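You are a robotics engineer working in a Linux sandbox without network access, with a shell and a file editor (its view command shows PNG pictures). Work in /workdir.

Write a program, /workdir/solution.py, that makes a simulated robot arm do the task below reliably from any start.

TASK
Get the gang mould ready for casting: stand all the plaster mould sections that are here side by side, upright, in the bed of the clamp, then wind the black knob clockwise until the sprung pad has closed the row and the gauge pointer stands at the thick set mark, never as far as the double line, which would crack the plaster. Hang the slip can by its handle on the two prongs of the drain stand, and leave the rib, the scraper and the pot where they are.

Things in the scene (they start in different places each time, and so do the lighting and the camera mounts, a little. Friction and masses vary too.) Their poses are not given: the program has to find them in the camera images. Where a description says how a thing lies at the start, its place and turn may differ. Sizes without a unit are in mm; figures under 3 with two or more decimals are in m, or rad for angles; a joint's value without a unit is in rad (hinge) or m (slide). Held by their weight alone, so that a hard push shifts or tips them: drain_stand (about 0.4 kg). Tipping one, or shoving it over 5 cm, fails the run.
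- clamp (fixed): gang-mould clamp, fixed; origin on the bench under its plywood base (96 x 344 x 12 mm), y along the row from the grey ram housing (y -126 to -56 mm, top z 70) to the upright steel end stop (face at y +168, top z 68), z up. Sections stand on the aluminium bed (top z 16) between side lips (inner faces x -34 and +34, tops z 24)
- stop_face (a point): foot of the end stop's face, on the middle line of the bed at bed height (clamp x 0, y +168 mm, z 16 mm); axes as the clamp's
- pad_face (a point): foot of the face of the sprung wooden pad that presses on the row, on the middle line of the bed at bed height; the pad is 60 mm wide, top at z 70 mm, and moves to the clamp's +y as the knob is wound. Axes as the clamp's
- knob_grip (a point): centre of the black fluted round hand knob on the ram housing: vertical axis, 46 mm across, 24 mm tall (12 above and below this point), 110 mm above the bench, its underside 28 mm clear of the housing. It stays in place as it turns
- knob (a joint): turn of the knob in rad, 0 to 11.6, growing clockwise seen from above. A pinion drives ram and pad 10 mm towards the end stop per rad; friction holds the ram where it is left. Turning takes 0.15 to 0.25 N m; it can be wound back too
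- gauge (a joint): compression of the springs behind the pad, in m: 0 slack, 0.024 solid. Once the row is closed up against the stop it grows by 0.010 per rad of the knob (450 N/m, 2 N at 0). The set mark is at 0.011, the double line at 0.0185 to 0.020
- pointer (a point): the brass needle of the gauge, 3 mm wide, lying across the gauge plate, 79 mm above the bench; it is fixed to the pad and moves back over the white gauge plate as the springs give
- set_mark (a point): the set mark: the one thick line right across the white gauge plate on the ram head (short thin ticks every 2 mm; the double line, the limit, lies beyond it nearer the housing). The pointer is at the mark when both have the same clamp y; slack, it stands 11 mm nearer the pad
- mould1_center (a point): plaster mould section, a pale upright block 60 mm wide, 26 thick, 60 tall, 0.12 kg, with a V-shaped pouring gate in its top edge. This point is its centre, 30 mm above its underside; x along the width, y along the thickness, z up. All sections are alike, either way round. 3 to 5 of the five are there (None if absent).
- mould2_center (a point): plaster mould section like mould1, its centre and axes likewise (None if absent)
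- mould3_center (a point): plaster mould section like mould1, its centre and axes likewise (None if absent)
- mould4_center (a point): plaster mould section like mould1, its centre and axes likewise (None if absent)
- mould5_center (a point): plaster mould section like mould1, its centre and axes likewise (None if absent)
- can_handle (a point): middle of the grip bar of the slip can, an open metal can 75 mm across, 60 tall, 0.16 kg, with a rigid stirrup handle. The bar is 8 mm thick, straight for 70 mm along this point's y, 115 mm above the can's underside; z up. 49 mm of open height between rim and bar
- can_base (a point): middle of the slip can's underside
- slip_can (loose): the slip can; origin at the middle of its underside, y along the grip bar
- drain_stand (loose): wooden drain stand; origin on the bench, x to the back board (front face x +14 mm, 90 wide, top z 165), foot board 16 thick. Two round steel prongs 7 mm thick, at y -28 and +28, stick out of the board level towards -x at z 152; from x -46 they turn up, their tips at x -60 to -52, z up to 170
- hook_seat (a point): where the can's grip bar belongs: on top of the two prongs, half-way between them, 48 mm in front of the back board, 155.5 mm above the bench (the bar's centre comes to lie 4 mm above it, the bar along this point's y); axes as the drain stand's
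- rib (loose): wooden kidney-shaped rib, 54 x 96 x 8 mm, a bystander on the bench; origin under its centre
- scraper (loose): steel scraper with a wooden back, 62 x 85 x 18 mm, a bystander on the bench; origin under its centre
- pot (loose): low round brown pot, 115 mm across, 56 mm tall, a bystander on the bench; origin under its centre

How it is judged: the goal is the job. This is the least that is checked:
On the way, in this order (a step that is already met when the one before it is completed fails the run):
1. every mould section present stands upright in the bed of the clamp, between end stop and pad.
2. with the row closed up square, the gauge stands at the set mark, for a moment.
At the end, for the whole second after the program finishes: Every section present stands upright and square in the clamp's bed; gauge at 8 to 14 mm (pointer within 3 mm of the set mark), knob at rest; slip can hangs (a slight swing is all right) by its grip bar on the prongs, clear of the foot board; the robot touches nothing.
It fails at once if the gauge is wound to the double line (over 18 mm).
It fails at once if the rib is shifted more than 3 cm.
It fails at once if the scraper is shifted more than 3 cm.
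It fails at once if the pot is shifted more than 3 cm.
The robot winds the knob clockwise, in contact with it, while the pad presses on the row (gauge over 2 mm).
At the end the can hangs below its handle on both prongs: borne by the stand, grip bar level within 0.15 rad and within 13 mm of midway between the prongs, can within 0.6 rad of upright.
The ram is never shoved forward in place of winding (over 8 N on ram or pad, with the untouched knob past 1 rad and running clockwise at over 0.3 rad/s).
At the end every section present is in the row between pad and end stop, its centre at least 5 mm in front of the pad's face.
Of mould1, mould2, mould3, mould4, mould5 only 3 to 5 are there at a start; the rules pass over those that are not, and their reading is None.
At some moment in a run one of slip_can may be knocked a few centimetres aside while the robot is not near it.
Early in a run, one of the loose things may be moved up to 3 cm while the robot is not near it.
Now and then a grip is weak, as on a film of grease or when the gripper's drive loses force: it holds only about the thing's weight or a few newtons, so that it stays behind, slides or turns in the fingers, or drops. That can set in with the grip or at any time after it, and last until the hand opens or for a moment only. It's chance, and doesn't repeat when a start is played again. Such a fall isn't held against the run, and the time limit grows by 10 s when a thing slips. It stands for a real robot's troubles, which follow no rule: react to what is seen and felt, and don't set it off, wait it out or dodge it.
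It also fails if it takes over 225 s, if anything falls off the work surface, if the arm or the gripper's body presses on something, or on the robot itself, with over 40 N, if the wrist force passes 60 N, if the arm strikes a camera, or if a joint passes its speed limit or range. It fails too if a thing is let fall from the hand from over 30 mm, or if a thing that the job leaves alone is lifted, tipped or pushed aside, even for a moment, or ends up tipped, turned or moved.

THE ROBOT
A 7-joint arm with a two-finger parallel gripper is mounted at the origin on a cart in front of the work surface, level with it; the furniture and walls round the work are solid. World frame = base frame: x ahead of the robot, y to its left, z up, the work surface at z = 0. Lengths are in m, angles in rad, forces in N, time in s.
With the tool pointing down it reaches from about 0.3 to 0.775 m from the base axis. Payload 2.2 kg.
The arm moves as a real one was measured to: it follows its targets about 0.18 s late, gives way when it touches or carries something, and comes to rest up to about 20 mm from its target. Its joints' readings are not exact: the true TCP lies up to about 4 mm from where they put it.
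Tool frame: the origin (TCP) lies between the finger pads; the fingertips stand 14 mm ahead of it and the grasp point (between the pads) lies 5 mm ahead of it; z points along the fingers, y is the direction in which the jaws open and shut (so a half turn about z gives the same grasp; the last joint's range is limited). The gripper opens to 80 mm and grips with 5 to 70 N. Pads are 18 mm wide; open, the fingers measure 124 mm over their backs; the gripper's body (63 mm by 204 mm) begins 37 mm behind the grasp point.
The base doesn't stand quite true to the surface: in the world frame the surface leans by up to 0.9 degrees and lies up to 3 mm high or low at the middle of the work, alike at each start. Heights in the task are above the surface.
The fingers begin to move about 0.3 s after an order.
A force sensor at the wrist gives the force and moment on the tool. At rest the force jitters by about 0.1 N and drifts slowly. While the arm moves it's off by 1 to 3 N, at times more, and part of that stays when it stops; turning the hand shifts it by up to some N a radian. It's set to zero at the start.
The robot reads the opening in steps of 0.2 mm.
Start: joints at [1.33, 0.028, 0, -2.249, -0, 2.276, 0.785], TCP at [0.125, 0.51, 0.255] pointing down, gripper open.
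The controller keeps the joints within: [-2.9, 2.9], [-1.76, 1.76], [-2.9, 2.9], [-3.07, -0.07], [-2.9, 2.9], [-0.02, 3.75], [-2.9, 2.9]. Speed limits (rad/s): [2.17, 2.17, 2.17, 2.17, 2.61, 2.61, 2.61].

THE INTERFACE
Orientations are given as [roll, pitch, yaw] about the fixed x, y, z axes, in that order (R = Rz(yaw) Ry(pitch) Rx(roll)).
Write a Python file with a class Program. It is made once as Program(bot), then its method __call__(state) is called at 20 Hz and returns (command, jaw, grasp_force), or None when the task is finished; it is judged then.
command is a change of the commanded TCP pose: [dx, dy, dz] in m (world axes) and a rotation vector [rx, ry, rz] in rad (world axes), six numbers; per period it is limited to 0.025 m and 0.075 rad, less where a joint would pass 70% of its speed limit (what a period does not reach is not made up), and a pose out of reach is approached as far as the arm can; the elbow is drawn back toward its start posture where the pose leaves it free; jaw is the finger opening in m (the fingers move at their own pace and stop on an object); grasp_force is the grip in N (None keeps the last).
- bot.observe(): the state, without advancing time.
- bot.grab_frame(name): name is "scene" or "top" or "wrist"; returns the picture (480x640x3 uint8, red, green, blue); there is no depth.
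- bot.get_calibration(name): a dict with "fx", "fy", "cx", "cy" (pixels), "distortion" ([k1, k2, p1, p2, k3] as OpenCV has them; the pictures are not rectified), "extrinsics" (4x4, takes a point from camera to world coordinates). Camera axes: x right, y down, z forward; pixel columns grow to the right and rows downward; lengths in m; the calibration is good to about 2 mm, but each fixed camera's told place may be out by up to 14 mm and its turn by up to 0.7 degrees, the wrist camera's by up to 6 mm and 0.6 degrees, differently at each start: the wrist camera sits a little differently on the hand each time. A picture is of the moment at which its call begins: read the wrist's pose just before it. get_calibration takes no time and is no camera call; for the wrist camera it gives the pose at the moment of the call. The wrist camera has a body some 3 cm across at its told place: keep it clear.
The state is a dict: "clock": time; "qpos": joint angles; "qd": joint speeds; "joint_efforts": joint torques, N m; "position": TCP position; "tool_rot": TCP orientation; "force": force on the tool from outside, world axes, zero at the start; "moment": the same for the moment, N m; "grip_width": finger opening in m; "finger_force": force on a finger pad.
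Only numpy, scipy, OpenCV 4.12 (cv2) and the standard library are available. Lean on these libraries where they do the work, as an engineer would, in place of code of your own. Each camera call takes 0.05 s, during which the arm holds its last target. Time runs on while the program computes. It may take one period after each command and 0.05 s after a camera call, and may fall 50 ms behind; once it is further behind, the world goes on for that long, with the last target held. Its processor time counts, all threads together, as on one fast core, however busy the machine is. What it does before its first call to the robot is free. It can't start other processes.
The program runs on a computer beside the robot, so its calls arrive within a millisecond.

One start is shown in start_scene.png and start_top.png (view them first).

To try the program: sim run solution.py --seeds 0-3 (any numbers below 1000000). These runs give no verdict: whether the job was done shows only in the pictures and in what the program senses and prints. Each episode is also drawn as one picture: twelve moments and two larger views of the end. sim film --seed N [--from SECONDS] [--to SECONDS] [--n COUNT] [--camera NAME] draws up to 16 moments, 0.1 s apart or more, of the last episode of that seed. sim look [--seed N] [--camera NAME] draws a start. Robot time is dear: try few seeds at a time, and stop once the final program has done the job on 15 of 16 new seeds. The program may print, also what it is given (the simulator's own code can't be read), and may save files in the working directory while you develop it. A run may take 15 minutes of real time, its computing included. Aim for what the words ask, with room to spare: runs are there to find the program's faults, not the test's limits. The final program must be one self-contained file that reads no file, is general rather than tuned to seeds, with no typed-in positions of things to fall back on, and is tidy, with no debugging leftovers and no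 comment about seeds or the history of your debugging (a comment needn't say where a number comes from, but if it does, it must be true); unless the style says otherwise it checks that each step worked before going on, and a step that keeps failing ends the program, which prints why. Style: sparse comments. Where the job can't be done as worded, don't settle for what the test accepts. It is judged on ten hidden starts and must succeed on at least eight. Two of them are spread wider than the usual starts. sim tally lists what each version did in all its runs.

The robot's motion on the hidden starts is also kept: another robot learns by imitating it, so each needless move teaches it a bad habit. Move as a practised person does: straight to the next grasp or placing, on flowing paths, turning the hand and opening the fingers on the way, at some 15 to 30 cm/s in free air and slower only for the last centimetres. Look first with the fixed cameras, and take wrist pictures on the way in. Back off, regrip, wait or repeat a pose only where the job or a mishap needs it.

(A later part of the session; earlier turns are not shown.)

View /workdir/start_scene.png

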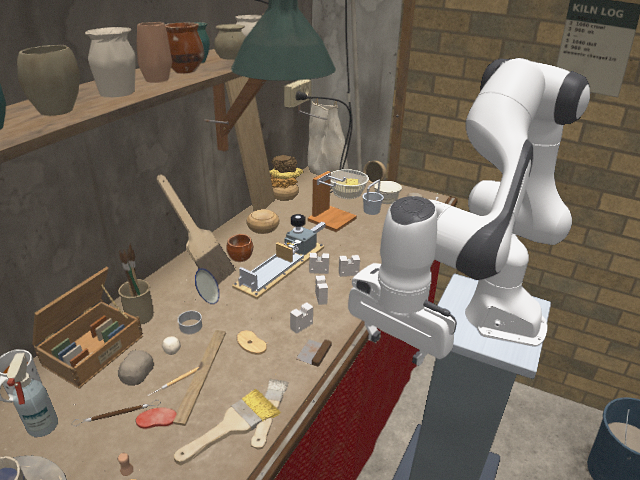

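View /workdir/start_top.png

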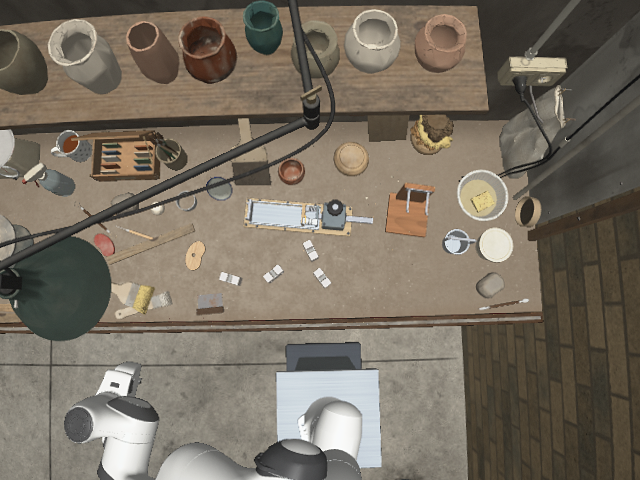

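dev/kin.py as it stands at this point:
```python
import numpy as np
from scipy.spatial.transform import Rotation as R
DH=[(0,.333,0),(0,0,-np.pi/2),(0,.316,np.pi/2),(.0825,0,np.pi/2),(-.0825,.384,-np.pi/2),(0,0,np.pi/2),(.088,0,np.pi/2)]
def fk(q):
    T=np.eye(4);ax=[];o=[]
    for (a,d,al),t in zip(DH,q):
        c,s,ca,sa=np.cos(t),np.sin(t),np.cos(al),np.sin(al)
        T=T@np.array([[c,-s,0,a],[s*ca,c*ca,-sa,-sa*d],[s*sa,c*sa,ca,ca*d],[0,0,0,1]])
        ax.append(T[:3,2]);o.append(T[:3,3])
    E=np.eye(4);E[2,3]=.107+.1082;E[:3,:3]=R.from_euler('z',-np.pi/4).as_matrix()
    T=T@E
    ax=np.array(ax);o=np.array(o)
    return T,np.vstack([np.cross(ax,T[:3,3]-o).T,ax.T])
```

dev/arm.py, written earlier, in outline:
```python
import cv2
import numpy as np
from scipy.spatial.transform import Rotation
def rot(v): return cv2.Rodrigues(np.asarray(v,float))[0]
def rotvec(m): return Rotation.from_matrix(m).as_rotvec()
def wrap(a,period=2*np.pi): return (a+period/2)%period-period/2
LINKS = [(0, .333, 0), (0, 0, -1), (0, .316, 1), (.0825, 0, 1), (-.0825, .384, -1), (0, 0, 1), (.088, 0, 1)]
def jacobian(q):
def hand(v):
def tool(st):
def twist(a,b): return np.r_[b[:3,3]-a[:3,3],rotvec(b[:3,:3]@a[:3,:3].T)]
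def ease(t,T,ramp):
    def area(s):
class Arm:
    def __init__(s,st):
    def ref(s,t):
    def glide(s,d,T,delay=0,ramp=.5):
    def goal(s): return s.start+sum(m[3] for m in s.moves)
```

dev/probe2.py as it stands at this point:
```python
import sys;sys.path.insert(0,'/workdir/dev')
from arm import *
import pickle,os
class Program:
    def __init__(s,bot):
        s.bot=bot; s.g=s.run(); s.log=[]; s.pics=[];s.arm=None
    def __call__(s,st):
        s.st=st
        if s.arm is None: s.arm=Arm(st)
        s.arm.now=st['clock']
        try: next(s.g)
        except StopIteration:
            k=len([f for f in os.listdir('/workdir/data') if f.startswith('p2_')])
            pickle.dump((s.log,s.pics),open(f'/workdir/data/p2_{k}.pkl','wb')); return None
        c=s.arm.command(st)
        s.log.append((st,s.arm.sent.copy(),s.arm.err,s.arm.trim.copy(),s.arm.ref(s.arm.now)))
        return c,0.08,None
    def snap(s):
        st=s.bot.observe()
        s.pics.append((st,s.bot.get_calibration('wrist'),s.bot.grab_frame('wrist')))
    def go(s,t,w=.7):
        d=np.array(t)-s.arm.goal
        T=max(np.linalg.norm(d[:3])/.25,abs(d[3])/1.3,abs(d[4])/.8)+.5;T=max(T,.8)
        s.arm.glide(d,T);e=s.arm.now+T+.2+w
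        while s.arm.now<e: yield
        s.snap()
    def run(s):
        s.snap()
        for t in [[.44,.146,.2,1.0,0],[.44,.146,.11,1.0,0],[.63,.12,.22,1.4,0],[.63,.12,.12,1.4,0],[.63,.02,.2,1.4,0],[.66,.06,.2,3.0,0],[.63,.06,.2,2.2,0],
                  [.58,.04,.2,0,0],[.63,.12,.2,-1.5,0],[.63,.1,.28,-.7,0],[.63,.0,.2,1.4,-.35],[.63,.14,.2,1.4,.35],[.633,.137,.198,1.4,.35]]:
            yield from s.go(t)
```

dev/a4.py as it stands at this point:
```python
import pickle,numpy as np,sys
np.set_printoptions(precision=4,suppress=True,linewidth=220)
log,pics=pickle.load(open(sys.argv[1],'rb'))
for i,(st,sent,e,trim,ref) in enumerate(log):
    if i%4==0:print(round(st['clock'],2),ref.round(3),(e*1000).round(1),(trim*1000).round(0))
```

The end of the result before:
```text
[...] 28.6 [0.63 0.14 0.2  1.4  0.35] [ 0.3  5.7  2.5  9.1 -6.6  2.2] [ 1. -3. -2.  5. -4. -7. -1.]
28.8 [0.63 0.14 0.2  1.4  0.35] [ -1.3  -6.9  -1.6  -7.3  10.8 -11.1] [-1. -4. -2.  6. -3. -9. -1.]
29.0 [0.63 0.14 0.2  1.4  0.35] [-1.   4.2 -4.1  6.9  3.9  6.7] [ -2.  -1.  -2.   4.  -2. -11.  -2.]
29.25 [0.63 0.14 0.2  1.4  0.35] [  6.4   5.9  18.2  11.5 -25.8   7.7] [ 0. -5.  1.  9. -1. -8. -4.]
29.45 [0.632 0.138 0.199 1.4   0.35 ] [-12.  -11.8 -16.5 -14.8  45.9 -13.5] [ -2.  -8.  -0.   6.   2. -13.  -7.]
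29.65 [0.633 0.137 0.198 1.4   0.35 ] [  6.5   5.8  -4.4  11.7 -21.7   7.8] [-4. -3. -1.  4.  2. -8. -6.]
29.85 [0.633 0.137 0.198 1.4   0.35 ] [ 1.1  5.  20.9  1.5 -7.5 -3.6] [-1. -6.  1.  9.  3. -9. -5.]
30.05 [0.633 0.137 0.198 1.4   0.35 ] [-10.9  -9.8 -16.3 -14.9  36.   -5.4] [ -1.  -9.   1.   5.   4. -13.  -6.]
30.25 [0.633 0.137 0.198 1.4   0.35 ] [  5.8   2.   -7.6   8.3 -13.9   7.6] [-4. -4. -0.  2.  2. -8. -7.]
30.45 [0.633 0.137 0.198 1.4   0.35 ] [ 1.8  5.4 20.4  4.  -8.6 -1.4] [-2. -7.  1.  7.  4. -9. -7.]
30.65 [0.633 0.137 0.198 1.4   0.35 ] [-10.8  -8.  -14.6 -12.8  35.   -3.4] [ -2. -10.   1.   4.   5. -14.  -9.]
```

```bash
cd /workdir; cat > dev/dyn.py <<'E'
import numpy as np,pickle,sys
sys.path.insert(0,'/workdir/dev')
from kin import *
m=np.array([4.970684,.646926,3.228604,3.587895,1.225946,1.666555,.735522+.76])
com=np.array([(.003875,.002081,-.04762),(-.003141,-.02872,.003495),(.027518,.039252,-.066502),(-.05317,.104419,.027454),(-.011953,.041065,-.038437),(.060149,-.014117,-.010517),(.002,.001,.1)])
I=np.array([(.70337,.70661,.009117),(.007962,.02811,.025995),(.037242,.036155,.01083),(.025853,.019552,.028323),(.035549,.029474,.008627),(.001964,.004354,.005433),(.016,.014,.0065)])
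def MG(q):
    T=np.eye(4);fr=[]
    for (a,d,al),t in zip(DH,q):
        c,s,ca,sa=np.cos(t),np.sin(t),np.cos(al),np.sin(al)
        T=T@np.array([[c,-s,0,a],[s*ca,c*ca,-sa,-sa*d],[s*sa,c*sa,ca,ca*d],[0,0,0,1]]);fr.append(T)
    fr=np.array(fr);ax=fr[:,:3,2];o=fr[:,:3,3];M=np.eye(7)*.1;G=np.zeros(7)
    for i in range(7):
        Rr=fr[i,:3,:3];p=o[i]+Rr@com[i];mk=(np.arange(7)<=i)
        Jv=np.cross(ax,p-o).T*mk;Jw=ax.T*mk
        M+=m[i]*Jv.T@Jv+Jw.T@Rr@np.diag(I[i])@Rr.T@Jw;G+=m[i]*9.81*Jv[2]
    return M,G
if __name__=='__main__':
    np.set_printoptions(precision=3,suppress=True,linewidth=220)
    log,pics=pickle.load(open('data/p2_0.pkl','rb'))
    t=np.array([l[0]['clock'] for l in log]);Q=np.array([l[0]['qpos'] for l in log]);QD=np.array([l[0]['qd'] for l in log]);TAU=np.array([l[0]['joint_efforts'] for l in log])
    QDD=np.gradient(QD,t,axis=0)
    Ms,Gs=zip(*[MG(q) for q in Q]);Ms=np.array(Ms);Gs=np.array(Gs)
    res=TAU-Gs-np.einsum('nij,nj->ni',Ms,QDD)
    for j in range(7):
        k=abs(QD[:,j])>.03
        A=np.c_[np.sign(QD[k,j]),QD[k,j],np.ones(k.sum()),QDD[k,j],Gs[k,j]]
        x=np.linalg.lstsq(A,res[k,j],rcond=None)[0];print(j+1,k.sum(),x,np.std(A@x-res[k,j]))
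    Js=np.array([fk(q)[1] for q in Q]);Ts=[fk(q)[0] for q in Q]
    def tw(a,b): return np.r_[b[:3,3]-a[:3,3],R.from_matrix(b[:3,:3]@a[:3,:3].T).as_rotvec()]
    for j in (1,3,5,6):
        rows=[];y=[]
        for i in range(4,470):
            if t[i]-t[i-3]>.16: continue
            J=Js[i];Ji=np.linalg.pinv(J);e=[tw(Ts[i],log[i-k][1]) for k in (1,2,3)]
            v=J@QD[i];em=(e[0]+e[1])/2
            rows.append([(Ji@em)[j],(J[:3].T@em[:3])[j],(J[3:].T@em[3:])[j],QD[i,j],(J[:3].T@v[:3])[j],(J[3:].T@v[3:])[j],(Ji@(e[0]-e[1]))[j],(Ji@(e[1]-e[2]))[j],1,Gs[i,j]]);y.append(TAU[i,j]-Gs[i,j])
        A=np.array(rows);y=np.array(y);x=np.linalg.lstsq(A,y,rcond=None)[0];print(j+1,x,np.std(A@x-y),np.std(y))
E
python3 dev/dyn.py
```

```text
1 393 [ 0.561  1.191 -0.106  0.13   0.   ] 0.2518296508007319
2 415 [ 1.034  0.241 -0.709  0.277  0.036] 0.48449616956404395
3 359 [ 0.904 -1.31   0.217  0.172  0.111] 0.26075357792506576
4 448 [ 1.015  0.351 -1.253  0.243  0.12 ] 0.34897632559345115
5 238 [ 0.829  0.182 -0.076 -0.026  0.127] 0.06629863942106923
6 386 [ 0.584  0.176 -0.251 -0.013  0.054] 0.15411297832787196
7 345 [ 0.491  0.074 -0.003 -0.057 -0.758] 0.03824663349778655
2 [ 53.42  243.023 -12.084  -8.259 -25.168   4.466 -52.537  12.984   1.535   0.012] 0.4174196925074481 2.862623402615447
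4 [ 15.106 304.912 -14.357  -3.117 -31.641   4.1   -48.713  -6.446   0.251  -0.043] 0.3173413782141949 2.3667654238958185
6 [  8.775  13.245  22.039   0.402   7.318  -2.874 -17.782   0.624  -4.434   2.018] 0.17016419459887677 0.7349332660466814
7 [10.977 -0.    12.205 -0.519 -0.    -2.169 -9.322 -9.394  0.018 -5.112] 0.06951980891651771 0.4762724617948451
```

```bash
cd /workdir; cat > dev/simarm.py <<'E'
import sys;sys.path.insert(0,'/workdir/dev')
from dyn import *
import cv2
Q0=np.array([1.33,.028,0,-2.249,0,2.276,.785])
def tw(a,b): return np.r_[b[:3,3]-a[:3,3],cv2.Rodrigues(b[:3,:3]@a[:3,:3].T)[0].ravel()]
def ik(q,T):
    q=q.copy()
    for k in range(3):
        A,J=fk(q);Ji=np.linalg.pinv(J);q+=Ji@tw(A,T)
        if k==0:q+=(np.eye(7)-Ji@J)@((Q0-q)*[0,0,1,0,0,0,0])*.08
    return q
P0=np.array([1,1,1,1,1,1,.05, .55,1.1,.7,1.3,.83,.55,.5, 0,0,0,0,0,0,0])
class Plant:
    h=.005
    def __init__(s,q,P):
        s.q=q.copy();s.qd=np.zeros(7);s.P=P;s.hist=[q.copy()]*40;s.f=np.zeros(7);s.ext=np.zeros(6)
    def step(s,qc):
        P=s.P;M,G=MG(s.q);J=fk(s.q)[1]
        K=P[0]*np.diag([40,30,50,25,35,25,10.])+J.T@np.diag([400*P[1]]*3+[15*P[2]]*3)@J
        D=P[3]*np.diag([4,6,5,5,3,2,1.])+J.T@np.diag([37*P[4]]*3+[2*P[5]]*3)@J
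        A=np.linalg.inv(M+s.h*D);last=s.hist[-1];s.hist=s.hist[-40:]+[last+(qc-last)*(i+1)/10 for i in range(10)]
        d=P[6]/s.h;n=int(d);fr=d-n;F=P[7:14];dg=np.diag(A)*s.h;b=P[14:21]+J.T@s.ext
        for i in range(10):
            c=s.hist[40+i-n]*(1-fr)+s.hist[39+i-n]*fr
            v0=A@(M@s.qd+s.h*(K@(c-s.q)+b))
            for k in range(4): s.f=np.clip(s.f-.5*(v0+s.h*A@s.f)/dg,-F,F)
            s.qd=v0+s.h*A@s.f;s.q=s.q+s.h*s.qd
if __name__=='__main__':
    from scipy.optimize import least_squares
    np.set_printoptions(precision=3,suppress=True,linewidth=220)
    log,pics=pickle.load(open('data/p2_0.pkl','rb'));log=log[:330]
    qc=Q0.copy();off=fk(Q0)[0]@np.linalg.inv(fk(log[0][0]['qpos'])[0]);QC=[]
    for l in log:
        T=l[1].copy();T[2,3]+=.003;qc=ik(qc,T);QC.append(qc)
    Ts=[fk(l[0]['qpos'])[0] for l in log]
    def res(P):
        p=Plant(log[0][0]['qpos'],P);r=[]
        for i in range(len(log)-1):
            for k in range(round((log[i+1][0]['clock']-log[i][0]['clock'])/.05)):p.step(QC[i])
            r.append(tw(fk(p.q)[0],Ts[i+1])*[1,1,1,.25,.25,.25])
        return np.r_[np.ravel(r)*1000,(P-P0)*5]
    print(np.std(res(P0)))
    o=least_squares(res,P0,diff_step=None,jac=lambda P:(lambda r0:np.array([(res(P+np.eye(21)[i]*(.004 if i==6 else .03))-r0)/(.004 if i==6 else .03) for i in range(21)]).T)(res(P)),max_nfev=8,bounds=(np.r_[np.zeros(14),-5*np.ones(7)],np.r_[9*np.ones(6),.15,9*np.ones(14)]))
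    print(o.x,np.std(o.fun),o.fun[:-21].reshape(-1,6).std(0));np.save('data/P.npy',o.x)
E
time OMP_NUM_THREADS=1 python3 dev/simarm.py
```

```text
6.691847566004374
[ 1.544  0.779  1.607  1.561  0.642  1.562  0.072  0.58   1.132  0.665  1.203  1.3    0.926  0.833  0.782  4.246 -0.117 -2.603  0.633  0.951 -0.04 ] 1.312535783268941 [1.503 1.024 1.126 1.057 1.468 0.516]

real	0m54.966s
user	0m54.736s
sys	0m0.091s
```

```bash
cd /workdir; cat > dev/tune.py <<'E'
import sys;sys.path.insert(0,'/workdir/dev')
from simarm import *
import arm as A
from multiprocessing import Pool
np.set_printoptions(precision=3,suppress=True,linewidth=220)
PP=np.load('data/P.npy')
KQ=np.diag([62,46,77,39,54,39,15.]);KX=np.diag([310]*3+[24.]*3);FR=np.array([.58,1.13,.67,1.2,1.2,.9,.83])
class Arm(A.Arm):
    def command(s,st):
        LAG,V0,V1,KS,AL,KI,KP,KD,W,VG,EC=s.p
        t=s.now;J=A.jacobian(st['qpos']);Ji=np.linalg.pinv(J)
        s.err=tw(st['T'],A.hand(s.ref(t-LAG)));e=Ji@s.err
        v=Ji@tw(A.hand(s.ref(t-W-.025)),A.hand(s.ref(t-W+.025)))/.05
        vl=Ji@tw(A.hand(s.ref(t-LAG-.025)),A.hand(s.ref(t-LAG+.025)))/.05
        ec=np.clip(e,-EC,EC)
        s.trim=np.clip(s.trim+KI*.05*ec/(1+(vl/VG)**2),-.06,.06)
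        s.fr=np.clip(s.fr+(np.sign(v)-s.fr)*np.minimum(1,abs(v)/V1)+KS*.05*ec/(1+(st['qd']/V0)**2),-1,1)
        u=J@(s.trim+np.linalg.solve(KQ+J.T@KX@J,AL*FR*s.fr)+KP*e+KD*Ji@J@(vl-st['qd']))
        want=A.hand(s.ref(t));want[:3,3]+=u[:3];want[:3,:3]=A.rot(u[3:])@want[:3,:3]
        d=tw(s.sent,want)
        d/=max(1,np.linalg.norm(d[:3])/.024,np.linalg.norm(d[3:])/.074,abs(Ji@d).max()/.072)
        s.sent[:3,3]+=d[:3];s.sent[:3,:3]=A.rot(d[3:])@s.sent[:3,:3]
        return d
def run(p,seed,show=False):
    rg=np.random.default_rng(seed);P=PP.copy();P[7:14]*=rg.uniform(.7,1.3,7);P[14:]+=rg.normal(0,.2,7);P[:6]*=rg.uniform(.9,1.1,6);P[6]+=rg.uniform(-.01,.01)
    pl=Plant(Q0,P);qc=Q0.copy();T=fk(Q0)[0]
    a=Arm(dict(position=T[:3,3],tool_rot=R.from_matrix(T[:3,:3]).as_euler('xyz'),clock=0.));a.p=p;a.sent=T.copy();a.sent[2,3]+=.003
    wins=[];t=0
    for k in range(4):
        g=np.array([rg.uniform(.35,.52),rg.uniform(-.25,.3),.05,rg.uniform(0,3),0]) if k%2==0 else np.array([rg.uniform(.55,.68),rg.uniform(0,.2),.065,1.5,0])
        a.now=t;d=g-a.goal;Th=max(np.linalg.norm(d[:2])/.26,abs(d[3])/1.3)+.5
        up=0 if k==0 else .09
        if up:a.glide([0,0,up,0,0],.8)
        t0=.35 if up else 0
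        a.glide(d*[1,1,0,1,1],Th,t0);dz=d[2]-up
        Td=abs(dz)/.2+.5
        a.glide([0,0,dz+.025,0,0],Td,t0+Th+.35-Td)
        a.glide([0,0,-.025,0,0],.8,t0+Th+.1,.3)
        a.glide(np.r_[rg.normal(0,.004,2),0,0,0],.5,t0+Th-.4)
        a.glide(np.r_[rg.normal(0,.001,2),0,0,0],.4,t0+Th+.1)
        e=t+t0+Th+.9+.2;wins.append((e-.5,e+.6,e));t=e+.7
    E=[];W=[];C=[];n=0
    while n*.05<t:
        a.now=n*.05;st=dict(qpos=pl.q,qd=pl.qd+rg.normal(0,.002,7),T=fk(pl.q)[0])
        d=a.command(st);qc=ik(qc,a.sent)
        k=sum(a.now>w[1] for w in wins);pl.ext[2]=-1.2*(k%2)
        for i in range(2 if rg.random()<.1 else 1):pl.step(qc);n+=1
        w=any(x<a.now<y for x,y,z in wins);E.append(a.err*1000);W.append(w);C.append(d)
        if show and n%2==0:print(round(a.now,2),w,(a.err*1000).round(1),a.fr.round(1))
    E=np.array(E)*[1,1,.6,.1,.1,.06];W=np.array(W);C=np.array(C)*[1,1,1,.2,.2,.2]*1000
    return np.sqrt((E[W]**2).sum(1).mean()),np.sqrt((E**2).sum(1).mean()),np.sqrt((np.diff(C,axis=0)[W[1:]]**2).sum(1).mean())
def cost(a):
    p,seeds=a
    r=np.array([run(p,s) for s in seeds]);return np.sqrt((r**2).mean(0))@[1,.15,.1]
if __name__=='__main__':
    mu=np.log([.21,.02,.03,200,.8,2,.4,.04,.08,.2,.008]);sg=np.array([.07,.7,.7,.7,.2,.5,.6,.8,.4,.7,.5])
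    rg=np.random.default_rng(0)
    with Pool(4) as pool:
        for it in range(14):
            X=mu+sg*rg.normal(size=(40,len(mu)));X[0]=mu
            c=np.array(pool.map(cost,[(np.exp(x),range(it*4,it*4+4)) for x in X]));el=X[np.argsort(c)[:9]]
            sg=.6*sg+.4*np.sqrt(((el-mu)**2).mean(0));mu=el.mean(0);print(it,c[0],c.min(),np.exp(mu),flush=True)
    np.save('data/ctl.npy',np.exp(mu));print(sg)
    for s in range(100,108):print(np.array(run(np.exp(mu),s)))
E
time OMP_NUM_THREADS=1 python3 dev/tune.py
```

```text
0 4.287992869368606 3.685178503197425 [  0.213   0.015   0.036 184.693   0.802   1.956   0.462   0.05    0.081   0.276   0.013]
1 3.686613125477295 3.38430256096563 [  0.21    0.018   0.035 221.971   0.824   2.136   0.544   0.063   0.084   0.326   0.012]
2 3.9556365210966606 3.9556365210966606 [  0.222   0.018   0.035 137.628   0.769   1.803   0.517   0.064   0.08    0.42    0.013]
3 3.7136942454504664 3.7136942454504664 [  0.218   0.013   0.029 112.951   0.712   1.81    0.562   0.063   0.074   0.36    0.013]
4 2.7760961106730457 2.77428618804496 [  0.22    0.011   0.026 118.877   0.752   1.823   0.55    0.067   0.079   0.35    0.012]
5 3.430252770817658 3.3568061862433516 [  0.22    0.012   0.03  151.773   0.762   1.803   0.606   0.065   0.077   0.395   0.012]
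6 3.1381246385260746 3.0169487050304005 [  0.225   0.012   0.036 128.902   0.727   2.11    0.626   0.075   0.092   0.349   0.012]
7 4.384065573031922 4.312224873907091 [  0.229   0.012   0.031 159.843   0.781   2.065   0.635   0.081   0.093   0.328   0.011]
8 3.2647221185612945 3.176064871901069 [  0.224   0.011   0.026 194.797   0.8     2.243   0.664   0.08    0.096   0.402   0.012]
9 3.3574269832285353 3.309942898413543 [  0.224   0.011   0.031 236.298   0.794   2.194   0.664   0.078   0.094   0.45    0.012]
10 3.827536891528391 3.5770553057270216 [  0.228   0.011   0.032 203.293   0.794   2.231   0.632   0.082   0.098   0.421   0.012]
11 3.7595362898021927 3.6358535938101753 [  0.227   0.012   0.04  323.943   0.766   2.228   0.675   0.084   0.114   0.365   0.013]
12 3.362921252273404 3.3467343910708784 [  0.227   0.015   0.04  340.837   0.776   2.228   0.675   0.082   0.118   0.391   0.012]
13 3.2801259925213726 3.2206158912069283 [  0.226   0.014   0.037 369.405   0.767   2.273   0.662   0.077   0.112   0.448   0.012]
[0.021 0.342 0.61  0.574 0.082 0.079 0.077 0.086 0.167 0.205 0.097]
[ 2.811 13.745  1.522]
[1.815 4.984 1.355]
[1.801 8.996 1.256]
[1.759 4.502 0.99 ]
[1.854 8.66  0.944]
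[1.782 5.715 0.965]
[1.67  6.751 0.944]
[2.074 4.238 0.856]

real	8m26.123s
user	28m1.527s
sys	0m0.178s
```

```bash
cd /workdir; python3 - <<'E'
s=open('dev/arm.py').read()
a=s.index("    def command(s,st):")
s=s[:a]+'''    def command(s,st):
        KQ=np.diag([62,46,77,39,54,39,15.]);KX=np.diag([310]*3+[24.]*3);FR=np.array([.58,1.13,.67,1.2,1.2,.9,.83])
        LAG,V0,V1,KS,AL,KI,KP,KD,W,VG,EC=.225,.012,.035,260,.77,2.2,.65,.078,.1,.42,.012
        t=s.now;J=jacobian(st['qpos']);Ji=np.linalg.pinv(J)
        s.err=twist(tool(st),hand(s.ref(t-LAG)));e=Ji@s.err
        v=Ji@twist(hand(s.ref(t-W-.025)),hand(s.ref(t-W+.025)))/.05
        vl=Ji@twist(hand(s.ref(t-LAG-.025)),hand(s.ref(t-LAG+.025)))/.05
        ec=np.clip(e,-EC,EC)
        s.trim=np.clip(s.trim+KI*.05*ec/(1+(vl/VG)**2),-.06,.06)
        s.fr=np.clip(s.fr+(np.sign(v)-s.fr)*np.minimum(1,abs(v)/V1)+KS*.05*ec/(1+(st['qd']/V0)**2),-1,1)
        u=J@(s.trim+np.linalg.solve(KQ+J.T@KX@J,AL*FR*s.fr)+KP*e+KD*(vl-st['qd']))
        want=hand(s.ref(t));want[:3,3]+=u[:3];want[:3,:3]=rot(u[3:])@want[:3,:3]
        d=twist(s.sent,want)
        d/=max(1,np.linalg.norm(d[:3])/.024,np.linalg.norm(d[3:])/.074,abs(Ji@d).max()/.072)
        s.sent[:3,3]+=d[:3];s.sent[:3,:3]=rot(d[3:])@s.sent[:3,:3]
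        return d
'''
open('dev/arm.py','w').write(s)
E
sim run dev/probe2.py --seeds 4;  python3 dev/a4.py data/p2_1.pkl
```

```text
seed 4: ran (32.05 s)
  peaks (forces smoothed over 0.04 s; joint_speed as a share of its limit): {'wrist_N': 1.46, 'joint_speed': 0.61}
seed 4 drawn, picture: /workdir/pics/film_27_4.png
1 run
0.0 [0.125 0.509 0.252 1.33  0.   ] [ 0.   0.   0.   5.  -1.2  0. ] [ 0. -0.  0. -0. -0.  1.  0.]
0.25 [0.132 0.501 0.251 1.322 0.   ] [-0.1 -0.4  0.   2.5 -0.6  0. ] [ 0. -1.  0. -2. -0.  3. -0.]
0.45 [0.158 0.472 0.247 1.296 0.   ] [-0.  -2.1  3.6  0.6  0.1  2.6] [-0. -4. -0. -3.  0.  2. -1.]
0.65 [0.19  0.434 0.241 1.262 0.   ] [-2.2 -5.1  3.4  3.1 -1.3  1.6] [-0. -8. -0. -6. -0.  0. -1.]
0.85 [0.223 0.397 0.236 1.228 0.   ] [-4.  -2.3  1.8  1.2 -1.9  2.6] [  0. -12.   1.  -9.  -2.   0.  -0.]
1.05 [0.255 0.359 0.231 1.194 0.   ] [-1.9 -1.4  1.5  0.4 -1.1  1.4] [  1. -15.   1. -11.  -2.  -0.   1.]
1.25 [0.288 0.322 0.225 1.159 0.   ] [-2.2 -0.1  1.2  0.4  0.   1.3] [  1. -18.   2. -12.  -3.  -1.   2.]
1.45 [0.32  0.284 0.22  1.125 0.   ] [-0.5  0.5  0.8 -0.8 -0.2  0.2] [  2. -19.   3. -12.  -3.  -2.   3.]
1.65 [0.353 0.246 0.214 1.091 0.   ] [ 0.5  0.9  0.4 -2.5 -0.7  0. ] [  2. -19.   3. -11.  -4.  -4.   3.]
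1.85 [0.386 0.209 0.209 1.057 0.   ] [ 2.9  1.1 -1.5 -7.2  0.4 -0.2] [  2. -15.   3.  -7.  -5.  -5.   4.]
2.05 [0.417 0.172 0.204 1.024 0.   ] [ 4.7  0.8 -1.1 -7.   3.2 -2.2] [  2. -11.   3.  -2.  -5.  -7.   4.]
2.25 [0.437 0.15  0.201 1.003 0.   ] [ 4.2  0.  -1.7 -3.7  2.2 -2.2] [ 2. -7.  2.  2. -1. -9.  3.]
2.45 [0.44  0.146 0.2   1.    0.   ] [ 2.2  1.5 -0.7 -0.6  2.3 -0.3] [ 2. -2.  2.  6.  0. -9.  2.]
2.65 [0.44  0.146 0.2   1.    0.   ] [ 0.1  1.1  0.4 -0.4  0.2  1.3] [  3.  -1.   3.   8.   1. -10.   2.]
2.85 [0.44  0.146 0.2   1.    0.   ] [ 0.5 -0.9  0.2  0.2  0.9 -2.6] [  3.  -1.   2.   9.   1. -11.   2.]
3.05 [0.44  0.146 0.2   1.    0.   ] [ 0.1  0.  -0.   0.3  1.4  0.2] [  3.  -0.   2.  10.   2. -12.   1.]
3.25 [0.44  0.146 0.2   1.    0.   ] [ 0.2 -0.5 -0.2 -0.1  1.6  0.6] [  3.  -0.   2.  10.   2. -13.   0.]
3.5 [0.44  0.146 0.197 1.    0.   ] [ 0.1 -0.1 -0.3 -0.6  1.8  1.3] [  3.   1.   2.  11.   3. -13.  -1.]
3.7 [0.44  0.146 0.171 1.    0.   ] [ 0.3 -0.3 -0.6 -1.  -0.5  1.2] [  2.   1.   2.  11.   3. -14.  -1.]
3.9 [0.44  0.146 0.131 1.    0.   ] [ 0.4 -1.3 -4.7 -6.4  4.1  0.1] [  2.   3.   1.  11.   2. -13.  -1.]
4.1 [0.44  0.146 0.111 1.    0.   ] [ 1.8 -1.7 -2.8 -2.6  1.3 -1.3] [  2.   5.   1.  13.   2. -12.  -2.]
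4.3 [0.44  0.146 0.11  1.    0.   ] [ 3.4 -0.5  4.6  5.  -3.6 -1.7] [ -0.   5.   1.  16.   3. -13.  -4.]
4.5 [0.44  0.146 0.11  1.    0.   ] [ 0.  -0.2  3.4  2.1  0.8  0.5] [ -1.   0.   0.  17.   4. -17.  -6.]
4.7 [0.44  0.146 0.11  1.    0.   ] [-1.  -0.8  2.9 -0.7  2.   1.1] [ -1.  -4.  -0.  16.   2. -21.  -6.]
4.9 [0.44  0.146 0.11  1.    0.   ] [-1.3 -1.   2.  -3.4  2.9  1.9] [ -0.  -8.  -2.  15.  -1. -25.  -4.]
5.1 [0.44  0.146 0.11  1.    0.   ] [-1.4 -1.4  0.6 -5.9  2.8  2.3] [  1. -11.  -4.  13.  -5. -29.  -2.]
5.35 [0.445 0.145 0.113 1.011 0.   ] [-1.4 -1.   0.1 -4.   2.3 -3.5] [  2. -12.  -5.  12.  -9. -30.   2.]
5.55 [0.473 0.141 0.129 1.069 0.   ] [-0.7 -0.8 -0.5 -0.3 -1.7 -2.2] [  3. -13.  -6.  10. -12. -30.   5.]
5.75 [0.515 0.136 0.154 1.158 0.   ] [ 1.9  0.1 -2.2 -0.1 -0.   0.4] [  2. -11.  -6.  10. -10. -29.   4.]
5.95 [0.558 0.13  0.178 1.249 0.   ] [ 3.2  2.5 -5.6 -1.3  2.   6.4] [  2.  -6.  -5.  12.  -9. -28.   3.]
6.15 [0.6   0.124 0.203 1.337 0.   ] [ 4.1  2.3 -4.  -1.5 -0.4  8.1] [  2.  -3.  -4.  13.  -9. -27.   3.]
6.35 [0.626 0.121 0.218 1.391 0.   ] [ 5.3  1.5 -2.6 -2.3 -2.8  9.2] [  2.   1.  -3.  14.  -9. -27.   2.]
6.55 [0.63 0.12 0.22 1.4  0.  ] [ 3.6  1.2 -1.6 -3.3 -4.1  8.9] [  2.   5.  -3.  16. -10. -26.   0.]
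6.75 [0.63 0.12 0.22 1.4  0.  ] [ 0.4  0.1  1.2 -4.1 -5.9  3.8] [  3.   6.  -3.  17. -13. -24.  -0.]
6.95 [0.63 0.12 0.22 1.4  0.  ] [ 0.3 -1.3  1.6 -3.1 -6.1 -0.4] [  4.   4.  -4.  15. -15. -22.   1.]
7.15 [0.63 0.12 0.22 1.4  0.  ] [ 0.2 -0.5  1.6 -2.  -5.9 -1.3] [  4.   2.  -5.  13. -17. -20.   2.]
7.35 [0.63 0.12 0.22 1.4  0.  ] [ 0.2 -0.5  1.7 -0.7 -5.8 -3.6] [  5.  -0.  -5.  11. -18. -18.   3.]
7.6 [0.63  0.12  0.217 1.4   0.   ] [ 0.1 -0.   1.7  0.1 -5.8 -4.6] [  5.  -3.  -6.  10. -18. -16.   6.]
7.8 [0.63  0.12  0.191 1.4   0.   ] [-0.2 -0.3  0.3 -0.6 -4.1 -5.2] [  6.  -4.  -6.   8. -19. -13.   8.]
8.0 [0.63  0.12  0.149 1.4   0.   ] [ 0.7  0.5 -5.  -1.9  1.2 -4.2] [  6.  -3.  -7.   7. -19. -12.  11.]
8.2 [0.63  0.12  0.123 1.4   0.   ] [ 0.9  0.8 -1.3  0.8  0.1 -4.3] [  7.  -0.  -7.   9. -19. -11.  13.]
8.4 [0.63 0.12 0.12 1.4  0.  ] [ 1.3  0.6  4.7  2.9 -3.2 -5.3] [  7.  -2.  -7.  10. -18. -12.  14.]
8.6 [0.63 0.12 0.12 1.4  0.  ] [ 0.9  0.3  3.6  1.6 -1.7 -5.3] [  7.  -4.  -7.  11. -17. -14.  16.]
8.8 [0.63 0.12 0.12 1.4  0.  ] [ 0.6  0.2  2.8  0.7 -0.5 -5.2] [  7.  -6.  -7.  12. -16. -17.  18.]
9.0 [0.63 0.12 0.12 1.4  0.  ] [ 0.  -0.1  1.4 -0.3  1.7 -5.3] [  8.  -7.  -8.  13. -16. -19.  20.]
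9.2 [0.63 0.12 0.12 1.4  0.  ] [-0.2 -0.3  0.7 -0.9  2.6 -3.8] [  8.  -8.  -8.  13. -16. -21.  22.]
9.45 [0.63  0.115 0.124 1.4   0.   ] [-0.4 -0.6  0.4 -1.7  3.3 -1.4] [  8.  -8.  -9.  14. -16. -23.  22.]
9.65 [0.63  0.09  0.144 1.4   0.   ] [-1.  -0.4 -0.9 -2.6  2.7  4.3] [  8.  -8.  -9.  14. -17. -25.  23.]
9.85 [0.63  0.052 0.174 1.4   0.   ] [-4.1 -2.  -0.9 -1.1  1.7 10.8] [  8. -10.  -9.  10. -18. -23.  19.]
10.05 [0.63  0.026 0.196 1.4   0.   ] [-5.   0.9 -1.7 -3.   0.5 11.9] [  8. -13.  -8.   5. -20. -20.  17.]
10.25 [0.63 0.02 0.2  1.4  0.  ] [-2.2  2.3 -5.6 -4.   2.9 11. ] [  9. -13.  -8.  -0. -22. -17.  16.]
10.45 [0.63 0.02 0.2  1.4  0.  ] [-1.1  0.3 -4.6 -3.1  2.2  7.5] [ 10. -11.  -7.  -3. -24. -13.  14.]
10.65 [0.63 0.02 0.2  1.4  0.  ] [ 0.6  0.6 -2.7 -0.9 -2.1  5.6] [ 10.  -9.  -7.  -4. -25.  -9.  12.]
10.85 [0.63 0.02 0.2  1.4  0.  ] [ 0.9  0.7 -2.3  0.5 -3.   4. ] [ 10.  -7.  -7.  -4. -25.  -6.  11.]
11.05 [0.63 0.02 0.2  1.4  0.  ] [ 1.5  0.1 -1.6  0.8 -4.4  2.4] [ 10.  -5.  -6.  -4. -25.  -2.   9.]
11.3 [0.63  0.02  0.2   1.404 0.   ] [ 1.1 -0.1 -1.1  0.9 -2.9  1.7] [ 10.  -3.  -6.  -3. -24.   1.   8.]
11.5 [0.632 0.022 0.2   1.497 0.   ] [ 1.  -0.5  0.   1.6 -2.8 -3.8] [  9.  -2.  -6.  -3. -23.   2.   8.]
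11.7 [0.636 0.028 0.2   1.725 0.   ] [ 2.5 -1.1  0.8  9.4 -3.8 -8.8] [  8.  -1.  -6.  -1. -20.   3.   8.]
11.9 [0.641 0.035 0.2   1.985 0.   ] [ 2.2 -0.7  0.8  6.8  1.   4. ] [  5.   1.  -5.   3. -16.   1.   8.]
12.1 [0.646 0.041 0.2   2.245 0.   ] [ 1.5 -0.3  1.4  4.5  1.8  8.4] [  3.   3.  -4.   7. -14.  -2.   7.]
12.3 [0.651 0.048 0.2   2.505 0.   ] [ 0.9 -0.3  1.   4.1  1.2 10.5] [  2.   3.  -3.  10. -12.  -5.   6.]
12.5 [0.656 0.054 0.2   2.764 0.   ] [ 0.9  0.   0.8  3.8 -0.2 11.6] [  0.   4.  -1.  12. -11.  -6.   6.]
12.7 [0.659 0.059 0.2   2.953 0.   ] [ 0.8  0.   0.8  3.5 -1.4 14.7] [ -1.   4.  -0.  13. -10.  -7.   5.]
12.9 [0.66 0.06 0.2  3.   0.  ] [ 0.3  0.2  0.8  2.9 -1.2 19.7] [-3.  4.  1. 13. -9. -7.  4.]
13.1 [0.66 0.06 0.2  3.   0.  ] [-0.5  0.6  0.7  1.7 -0.8  8.7] [-4.  3.  3. 13. -9. -6.  0.]
13.3 [0.66 0.06 0.2  3.   0.  ] [-0.6  0.6  0.6  1.7 -0.5  1.7] [-5.  2.  4. 11. -8. -6. -1.]
13.5 [0.66 0.06 0.2  3.   0.  ] [-0.7  0.9  0.6  2.2 -0.6 -1. ] [-5.  1.  4. 10. -7. -5. -1.]
13.7 [0.66 0.06 0.2  3.   0.  ] [-0.6  1.3  0.9  5.7 -0.7 -2.2] [-5. -1.  5.  8. -5. -5. -1.]
13.95 [0.66  0.06  0.2   2.996 0.   ] [-0.5  0.8  1.3  5.  -1.6 -2.1] [-6. -2.  6.  7. -2. -4. -2.]
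14.15 [0.656 0.06  0.2   2.903 0.   ] [-0.4  0.8  1.6  3.1 -2.6  0. ] [-7. -4.  7.  5. -1. -3. -2.]
14.35 [0.648 0.06  0.2   2.675 0.   ] [-2.3 -1.4  0.5 -2.7 -2.9  2.4] [-7. -7.  7.  2. -1. -1. -3.]
14.55 [0.638 0.06  0.2   2.418 0.   ] [ -3.1  -1.3   0.5  -2.8  -1.7 -10.3] [ -7. -11.   6.  -3.  -2.   2.  -2.]
14.75 [0.631 0.06  0.2   2.239 0.   ] [ -3.1  -1.6  -0.7  -1.2   1.  -16.5] [ -7. -15.   5.  -7.  -2.   5.  -2.]
14.95 [0.63 0.06 0.2  2.2  0.  ] [ -1.8  -1.   -1.5  -0.8   2.7 -19.5] [ -6. -17.   4. -10.  -1.   6.  -1.]
15.15 [0.63 0.06 0.2  2.2  0.  ] [-0.1 -0.2 -1.2 -1.6  2.2 -6.8] [ -5. -16.   3. -11.  -1.   6.   3.]
15.35 [0.63 0.06 0.2  2.2  0.  ] [ 0.2  0.2 -0.9 -1.5  1.9 -1.4] [ -5. -15.   2. -10.  -2.   5.   4.]
15.55 [0.63 0.06 0.2  2.2  0.  ] [ 0.2  0.2 -0.8 -1.5  1.8  0.8] [ -4. -14.   2.  -9.  -3.   5.   5.]
15.75 [0.63 0.06 0.2  2.2  0.  ] [ 0.2  0.2 -0.8 -1.5  1.8  1. ] [ -4. -12.   2.  -8.  -3.   4.   5.]
16.0 [0.63  0.06  0.2   2.196 0.   ] [ 0.2  0.2 -0.8 -1.5  1.8  1.1] [ -4. -11.   2.  -7.  -4.   3.   6.]
16.2 [0.628 0.059 0.2   2.103 0.   ] [ 0.2  0.2 -0.8 -1.5  1.8  5.3] [ -3. -10.   2.  -6.  -5.   3.   5.]
16.4 [0.623 0.057 0.2   1.875 0.   ] [-0.4 -0.   0.4 -0.4 -0.7  5. ] [ -3. -10.   2.  -6.  -6.   2.   4.]
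16.6 [0.617 0.055 0.2   1.615 0.   ] [-1.6 -0.3  1.4  0.6  0.2 -7.7] [ -3. -12.   2.  -8.  -5.   2.   4.]
16.8 [0.611 0.052 0.2   1.355 0.   ] [ -1.1  -0.6   0.1   1.3   1.6 -10. ] [ -3. -14.   2. -10.  -4.   2.   4.]
17.0 [0.605 0.05  0.2   1.095 0.   ] [ -0.7  -0.1   0.2   1.5   1.9 -10.1] [ -3. -15.   1. -11.  -4.   1.   5.]
17.2 [0.599 0.048 0.2   0.835 0.   ] [-0.6 -0.2  0.2  1.9  2.5 -9.8] [ -3. -15.   1. -11.  -2.   0.   5.]
17.4 [0.593 0.045 0.2   0.575 0.   ] [-0.4  0.   0.1  2.1  2.8 -8.8] [ -3. -15.   1. -10.  -1.  -1.   5.]
17.6 [0.587 0.043 0.2   0.315 0.   ] [-0.2  0.1  0.1  2.7  2.3 -7.9] [ -3. -15.   1. -10.   0.  -3.   5.]
17.8 [0.582 0.041 0.2   0.09  0.   ] [-0.   0.1  0.2  3.2  1.7 -7.6] [ -3. -15.   1.  -9.   2.  -4.   6.]
18.0 [0.58  0.04  0.2   0.003 0.   ] [  0.1   0.1   0.1   3.2   1.4 -14.3] [ -3. -15.   0.  -9.   4.  -5.   6.]
18.2 [0.58 0.04 0.2  0.   0.  ] [ 1.  -0.1 -0.   2.   1.  -5.3] [ -4. -14.   0.  -7.   6.  -6.   7.]
18.4 [0.58 0.04 0.2  0.   0.  ] [ 1.2 -0.1 -0.1  1.9  1.   5. ] [ -4. -13.   1.  -5.   8.  -8.   5.]
18.6 [0.58 0.04 0.2  0.   0.  ] [1.2 0.1 0.  0.9 0.8 5.5] [ -5. -11.   1.  -3.   9.  -9.   2.]
18.8 [0.58 0.04 0.2  0.   0.  ] [ 1.3  0.2  0.4 -2.3 -0.1  6.4] [ -6. -10.   2.  -0.   8. -10.  -0.]
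19.0 [0.58 0.04 0.2  0.   0.  ] [ 1.4 -0.3  0.7 -5.5 -0.8  6.2] [ -5.  -9.   1.   2.   6. -11.  -1.]
19.25 [ 0.582  0.043  0.2   -0.059  0.   ] [ 1.5 -0.8  0.9 -8.1 -1.5  6.1] [ -4.  -8.   1.   4.   1. -12.  -1.]
19.45 [ 0.589  0.054  0.2   -0.261  0.   ] [ 1.1 -1.2 -1.  -8.1  3.1 12.1] [ -4.  -6.  -0.   6.  -3. -13.  -2.]
19.65 [ 0.597  0.068  0.2   -0.52   0.   ] [ 2.2  1.2 -2.6 -8.6  4.6  0.1] [ -3.  -2.  -1.  10.  -7. -16.  -2.]
19.85 [ 0.606  0.082  0.2   -0.78   0.   ] [  1.8  -1.2  -1.2  -4.8   3.4 -11.8] [ -2.   2.  -2.  14. -10. -18.  -1.]
20.05 [ 0.615  0.095  0.2   -1.04   0.   ] [  1.5  -0.7  -0.2   2.4   0.7 -13.3] [ -2.   4.  -3.  17.  -9. -19.  -1.]
20.25 [ 0.623  0.109  0.2   -1.296  0.   ] [  1.3   1.   -0.4   9.6  -0.6 -13.4] [ -3.   6.  -2.  18.  -5. -19.  -1.]
20.45 [ 0.629  0.118  0.2   -1.467  0.   ] [  1.3   0.5  -0.    8.4  -2.  -16.5] [ -3.   7.  -2.  20.  -0. -19.  -0.]
20.65 [ 0.63  0.12  0.2  -1.5   0.  ] [  0.4   0.1   0.6   7.6  -2.2 -16.5] [ -4.   7.  -1.  20.   4. -17.   1.]
20.85 [ 0.63  0.12  0.2  -1.5   0.  ] [-0.8  0.3  0.9  8.4 -1.2 -2.5] [ -5.   5.  -1.  18.   8. -16.   1.]
21.05 [ 0.63  0.12  0.2  -1.5   0.  ] [-0.9  0.4  0.8  8.1 -1.1  1.9] [ -7.   3.   1.  15.  11. -15.  -2.]
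21.25 [ 0.63  0.12  0.2  -1.5   0.  ] [-0.8  0.3  1.3  3.9 -2.7  2.7] [ -8.   1.   2.  13.  13. -13.  -5.]
21.45 [ 0.63  0.12  0.2  -1.5   0.  ] [-0.7  0.3  1.9 -1.1 -4.5  3.8] [ -7.  -2.   2.  10.  13. -11.  -6.]
21.7 [ 0.63   0.12   0.2   -1.496  0.   ] [-0.5 -0.6  1.8 -6.4 -5.4  3.6] [ -6.  -5.   1.   8.  10. -10.  -5.]
21.9 [ 0.63   0.118  0.21  -1.403  0.   ] [-0.9 -0.4  0.4 -4.5 -2.9  0.4] [-4. -7. -0.  5.  6. -8. -4.]
22.1 [ 0.63   0.112  0.232 -1.175  0.   ] [-1.4 -0.5  0.7  1.2  3.1 -1.1] [-4. -9. -0.  3.  6. -8. -3.]
22.3 [ 0.63   0.105  0.258 -0.918  0.   ] [-1.7  0.2  0.6  0.5  2.3 11.6] [ -5. -11.  -0.   1.   6.  -9.  -4.]
22.5 [ 0.63   0.101  0.276 -0.739  0.   ] [-0.7  1.  -1.8 -2.4  3.1 17.4] [ -5. -11.   1.   0.   5.  -9.  -4.]
22.7 [ 0.63  0.1   0.28 -0.7   0.  ] [ 0.1  0.6 -2.3 -2.7  4.9 19.6] [ -5.  -9.   2.   1.   4. -10.  -5.]
22.9 [ 0.63  0.1   0.28 -0.7   0.  ] [ 0.4  0.3 -2.2 -1.2  4.9  7.3] [ -5.  -6.   3.   3.   4. -11.  -9.]
23.1 [ 0.63  0.1   0.28 -0.7   0.  ] [ 0.8 -0.5 -2.1 -0.3  3.4  1.4] [ -6.  -3.   3.   5.   4. -12. -10.]
23.3 [ 0.63  0.1   0.28 -0.7   0.  ] [ 1.  -0.  -2.   0.2  2.5 -0.1] [ -6.  -0.   3.   7.   4. -13. -11.]
23.5 [ 0.63  0.1   0.28 -0.7   0.  ] [ 1.  -0.2 -1.5  0.2  1.6 -0.4] [ -6.   2.   3.   9.   4. -13. -11.]
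23.75 [ 0.63   0.1    0.28  -0.696 -0.001] [ 1.1  0.1 -0.1  0.5 -0.7 -0.2] [ -6.   4.   3.  11.   5. -13. -11.]
23.95 [ 0.63   0.095  0.276 -0.603 -0.016] [ 1.1  0.1  0.1  0.5 -1.2 -4.6] [ -6.   5.   2.  12.   5. -13. -10.]
24.15 [ 0.63   0.085  0.268 -0.375 -0.054] [-0.5  0.1 -0.5  0.9 -0.2 -5. ] [ -6.   5.   2.  12.   5. -12.  -9.]
24.35 [ 0.63   0.072  0.258 -0.115 -0.098] [-3.4 -0.1  2.1 -2.7 -1.8  7.5] [ -6.   2.   2.  10.   5. -12.  -9.]
24.55 [ 0.63   0.06   0.248  0.145 -0.141] [-4.3  0.9  2.8 -4.7 -1.5  9.2] [ -5.  -3.   3.   6.   2. -11.  -9.]
24.75 [ 0.63   0.047  0.238  0.405 -0.184] [-2.8  0.9  0.3 -2.1 -2.2 15.1] [ -5.  -8.   3.   3.   2. -11.  -9.]
24.95 [ 0.63   0.035  0.228  0.665 -0.228] [-1.7  0.5 -0.5 -3.  -5.4 29.5] [ -6. -10.   4.  -1.   1.  -9. -10.]
25.15 [ 0.63   0.023  0.218  0.925 -0.271] [  1.   -1.2  -2.7   1.3 -11.7  63.7] [ -8. -10.   7.  -4.   3.  -5. -10.]
25.35 [ 0.63   0.01   0.208  1.182 -0.314] [  3.3  -4.4  -6.2  11.3 -15.2 114.5] [-10.  -5.  11.  -0.   5.  -3. -10.]
25.55 [ 0.63   0.002  0.201  1.361 -0.344] [  4.8  -6.7  -5.4  28.2  -9.  175.4] [-12.  -1.  14.   5.   8.  -7. -11.]
25.75 [ 0.63  0.    0.2   1.4  -0.35] [  5.7  -7.2  -4.4  31.1 -12.7 164.7] [-16.   4.  18.   9.  12. -11. -11.]
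25.95 [ 0.63  0.    0.2   1.4  -0.35] [ 3.  -0.9 -0.3 -1.5 -7.1 22.9] [-20.   9.  22.  14.  14. -15. -15.]
26.15 [ 0.63  0.    0.2   1.4  -0.35] [ -0.3   0.1   3.4 -13.9  -4.6   6.9] [-17.   6.  22.  14.   8. -14. -15.]
26.35 [ 0.63  0.    0.2   1.4  -0.35] [ -1.7  -2.8   1.7 -14.8   1.7  -4.6] [-15.   2.  19.  11.   3. -14. -10.]
26.55 [ 0.63  0.    0.2   1.4  -0.35] [ -1.7  -2.7   1.7 -14.4   1.7  -4.5] [-13.  -2.  16.   8.  -2. -13.  -5.]
26.8 [ 0.63   0.001  0.2    1.4   -0.347] [-2.  -2.1  0.4 -8.9  3.8 -4.9] [-12.  -6.  13.   5.  -7. -13.   0.]
27.0 [ 0.63   0.012  0.2    1.4   -0.291] [-2.  -2.3 -0.3 -5.7  4.2 -5.6] [-11.  -8.  11.   2.  -9. -13.   4.]
27.2 [ 0.63  0.04  0.2   1.4  -0.15] [-0.6  0.4  0.5 -0.5 -5.8 -5. ] [-11. -10.  11.  -1.  -9. -10.   5.]
27.4 [0.63  0.072 0.2   1.4   0.01 ] [ 1.2 -1.3  0.1 -0.4 -7.1 -4. ] [-11. -12.  11.  -4.  -9.  -5.   5.]
27.6 [0.63  0.104 0.2   1.4   0.17 ] [ 4.5 -5.6 -2.  -6.  -1.7 -8.1] [-11.  -9.   9.  -1. -10.  -6.   5.]
27.8 [0.63  0.131 0.2   1.4   0.303] [ 4.4 -1.1 -2.5 -7.9 -0.8 -3.4] [-11.  -4.   7.   2. -10.  -6.   5.]
28.0 [0.63  0.14  0.2   1.4   0.349] [  4.8  -2.6   0.7 -10.8  -2.6  -2.9] [-11.  -1.   5.   4. -12.  -7.   6.]
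28.2 [0.63 0.14 0.2  1.4  0.35] [ 2.2 -2.9  2.2 -5.7 -0.  -1.7] [-11.   2.   3.   8. -14. -10.   6.]
28.4 [0.63 0.14 0.2  1.4  0.35] [-0.7  2.9  2.   1.   3.   6. ] [-10.   1.   4.  10. -14. -13.   4.]
28.6 [0.63 0.14 0.2  1.4  0.35] [-1.   2.2  1.3  4.7  5.1  4.3] [-10.   1.   5.  11. -12. -16.   2.]
28.8 [0.63 0.14 0.2  1.4  0.35] [-1.1  2.   0.8  9.1  6.5  3.2] [-11.  -0.   7.  12.  -9. -18.  -2.]
29.0 [0.63 0.14 0.2  1.4  0.35] [-1.3  2.3  0.5  9.2  7.2  5.3] [-12.  -1.   9.  12.  -4. -19.  -6.]
29.25 [0.63 0.14 0.2  1.4  0.35] [-1.1  1.7  0.2  5.6  4.1  2.8] [-13.  -2.  11.  12.  -2. -20.  -9.]
29.45 [0.632 0.138 0.199 1.4   0.35 ] [-0.6  1.6 -0.   3.3  1.3  0.9] [-13.  -2.  12.  11.  -0. -20. -11.]
29.65 [0.633 0.137 0.198 1.4   0.35 ] [ 0.4  2.4 -0.9  1.3 -2.1 -0.6] [-13.  -2.  13.  12.   1. -20. -10.]
29.85 [0.633 0.137 0.198 1.4   0.35 ] [ 0.7  2.5 -1.   0.7 -4.  -0.3] [-11.   0.  13.  13.   0. -18.  -7.]
30.05 [0.633 0.137 0.198 1.4   0.35 ] [ 0.7  1.4 -0.2  1.3 -3.9 -0. ] [-11.   1.  13.  14.   0. -17.  -6.]
30.25 [0.633 0.137 0.198 1.4   0.35 ] [ 0.4  0.9 -0.3  1.  -2.   0.9] [-10.   1.  13.  14.   0. -15.  -5.]
30.45 [0.633 0.137 0.198 1.4   0.35 ] [ 0.2  0.6 -0.1  0.8 -0.4  1.8] [-10.   2.  14.  14.   0. -15.  -5.]
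30.65 [0.633 0.137 0.198 1.4   0.35 ] [ 0.1  0.3  0.   0.5 -0.1  1.3] [-10.   2.  14.  14.   0. -14.  -6.]
```

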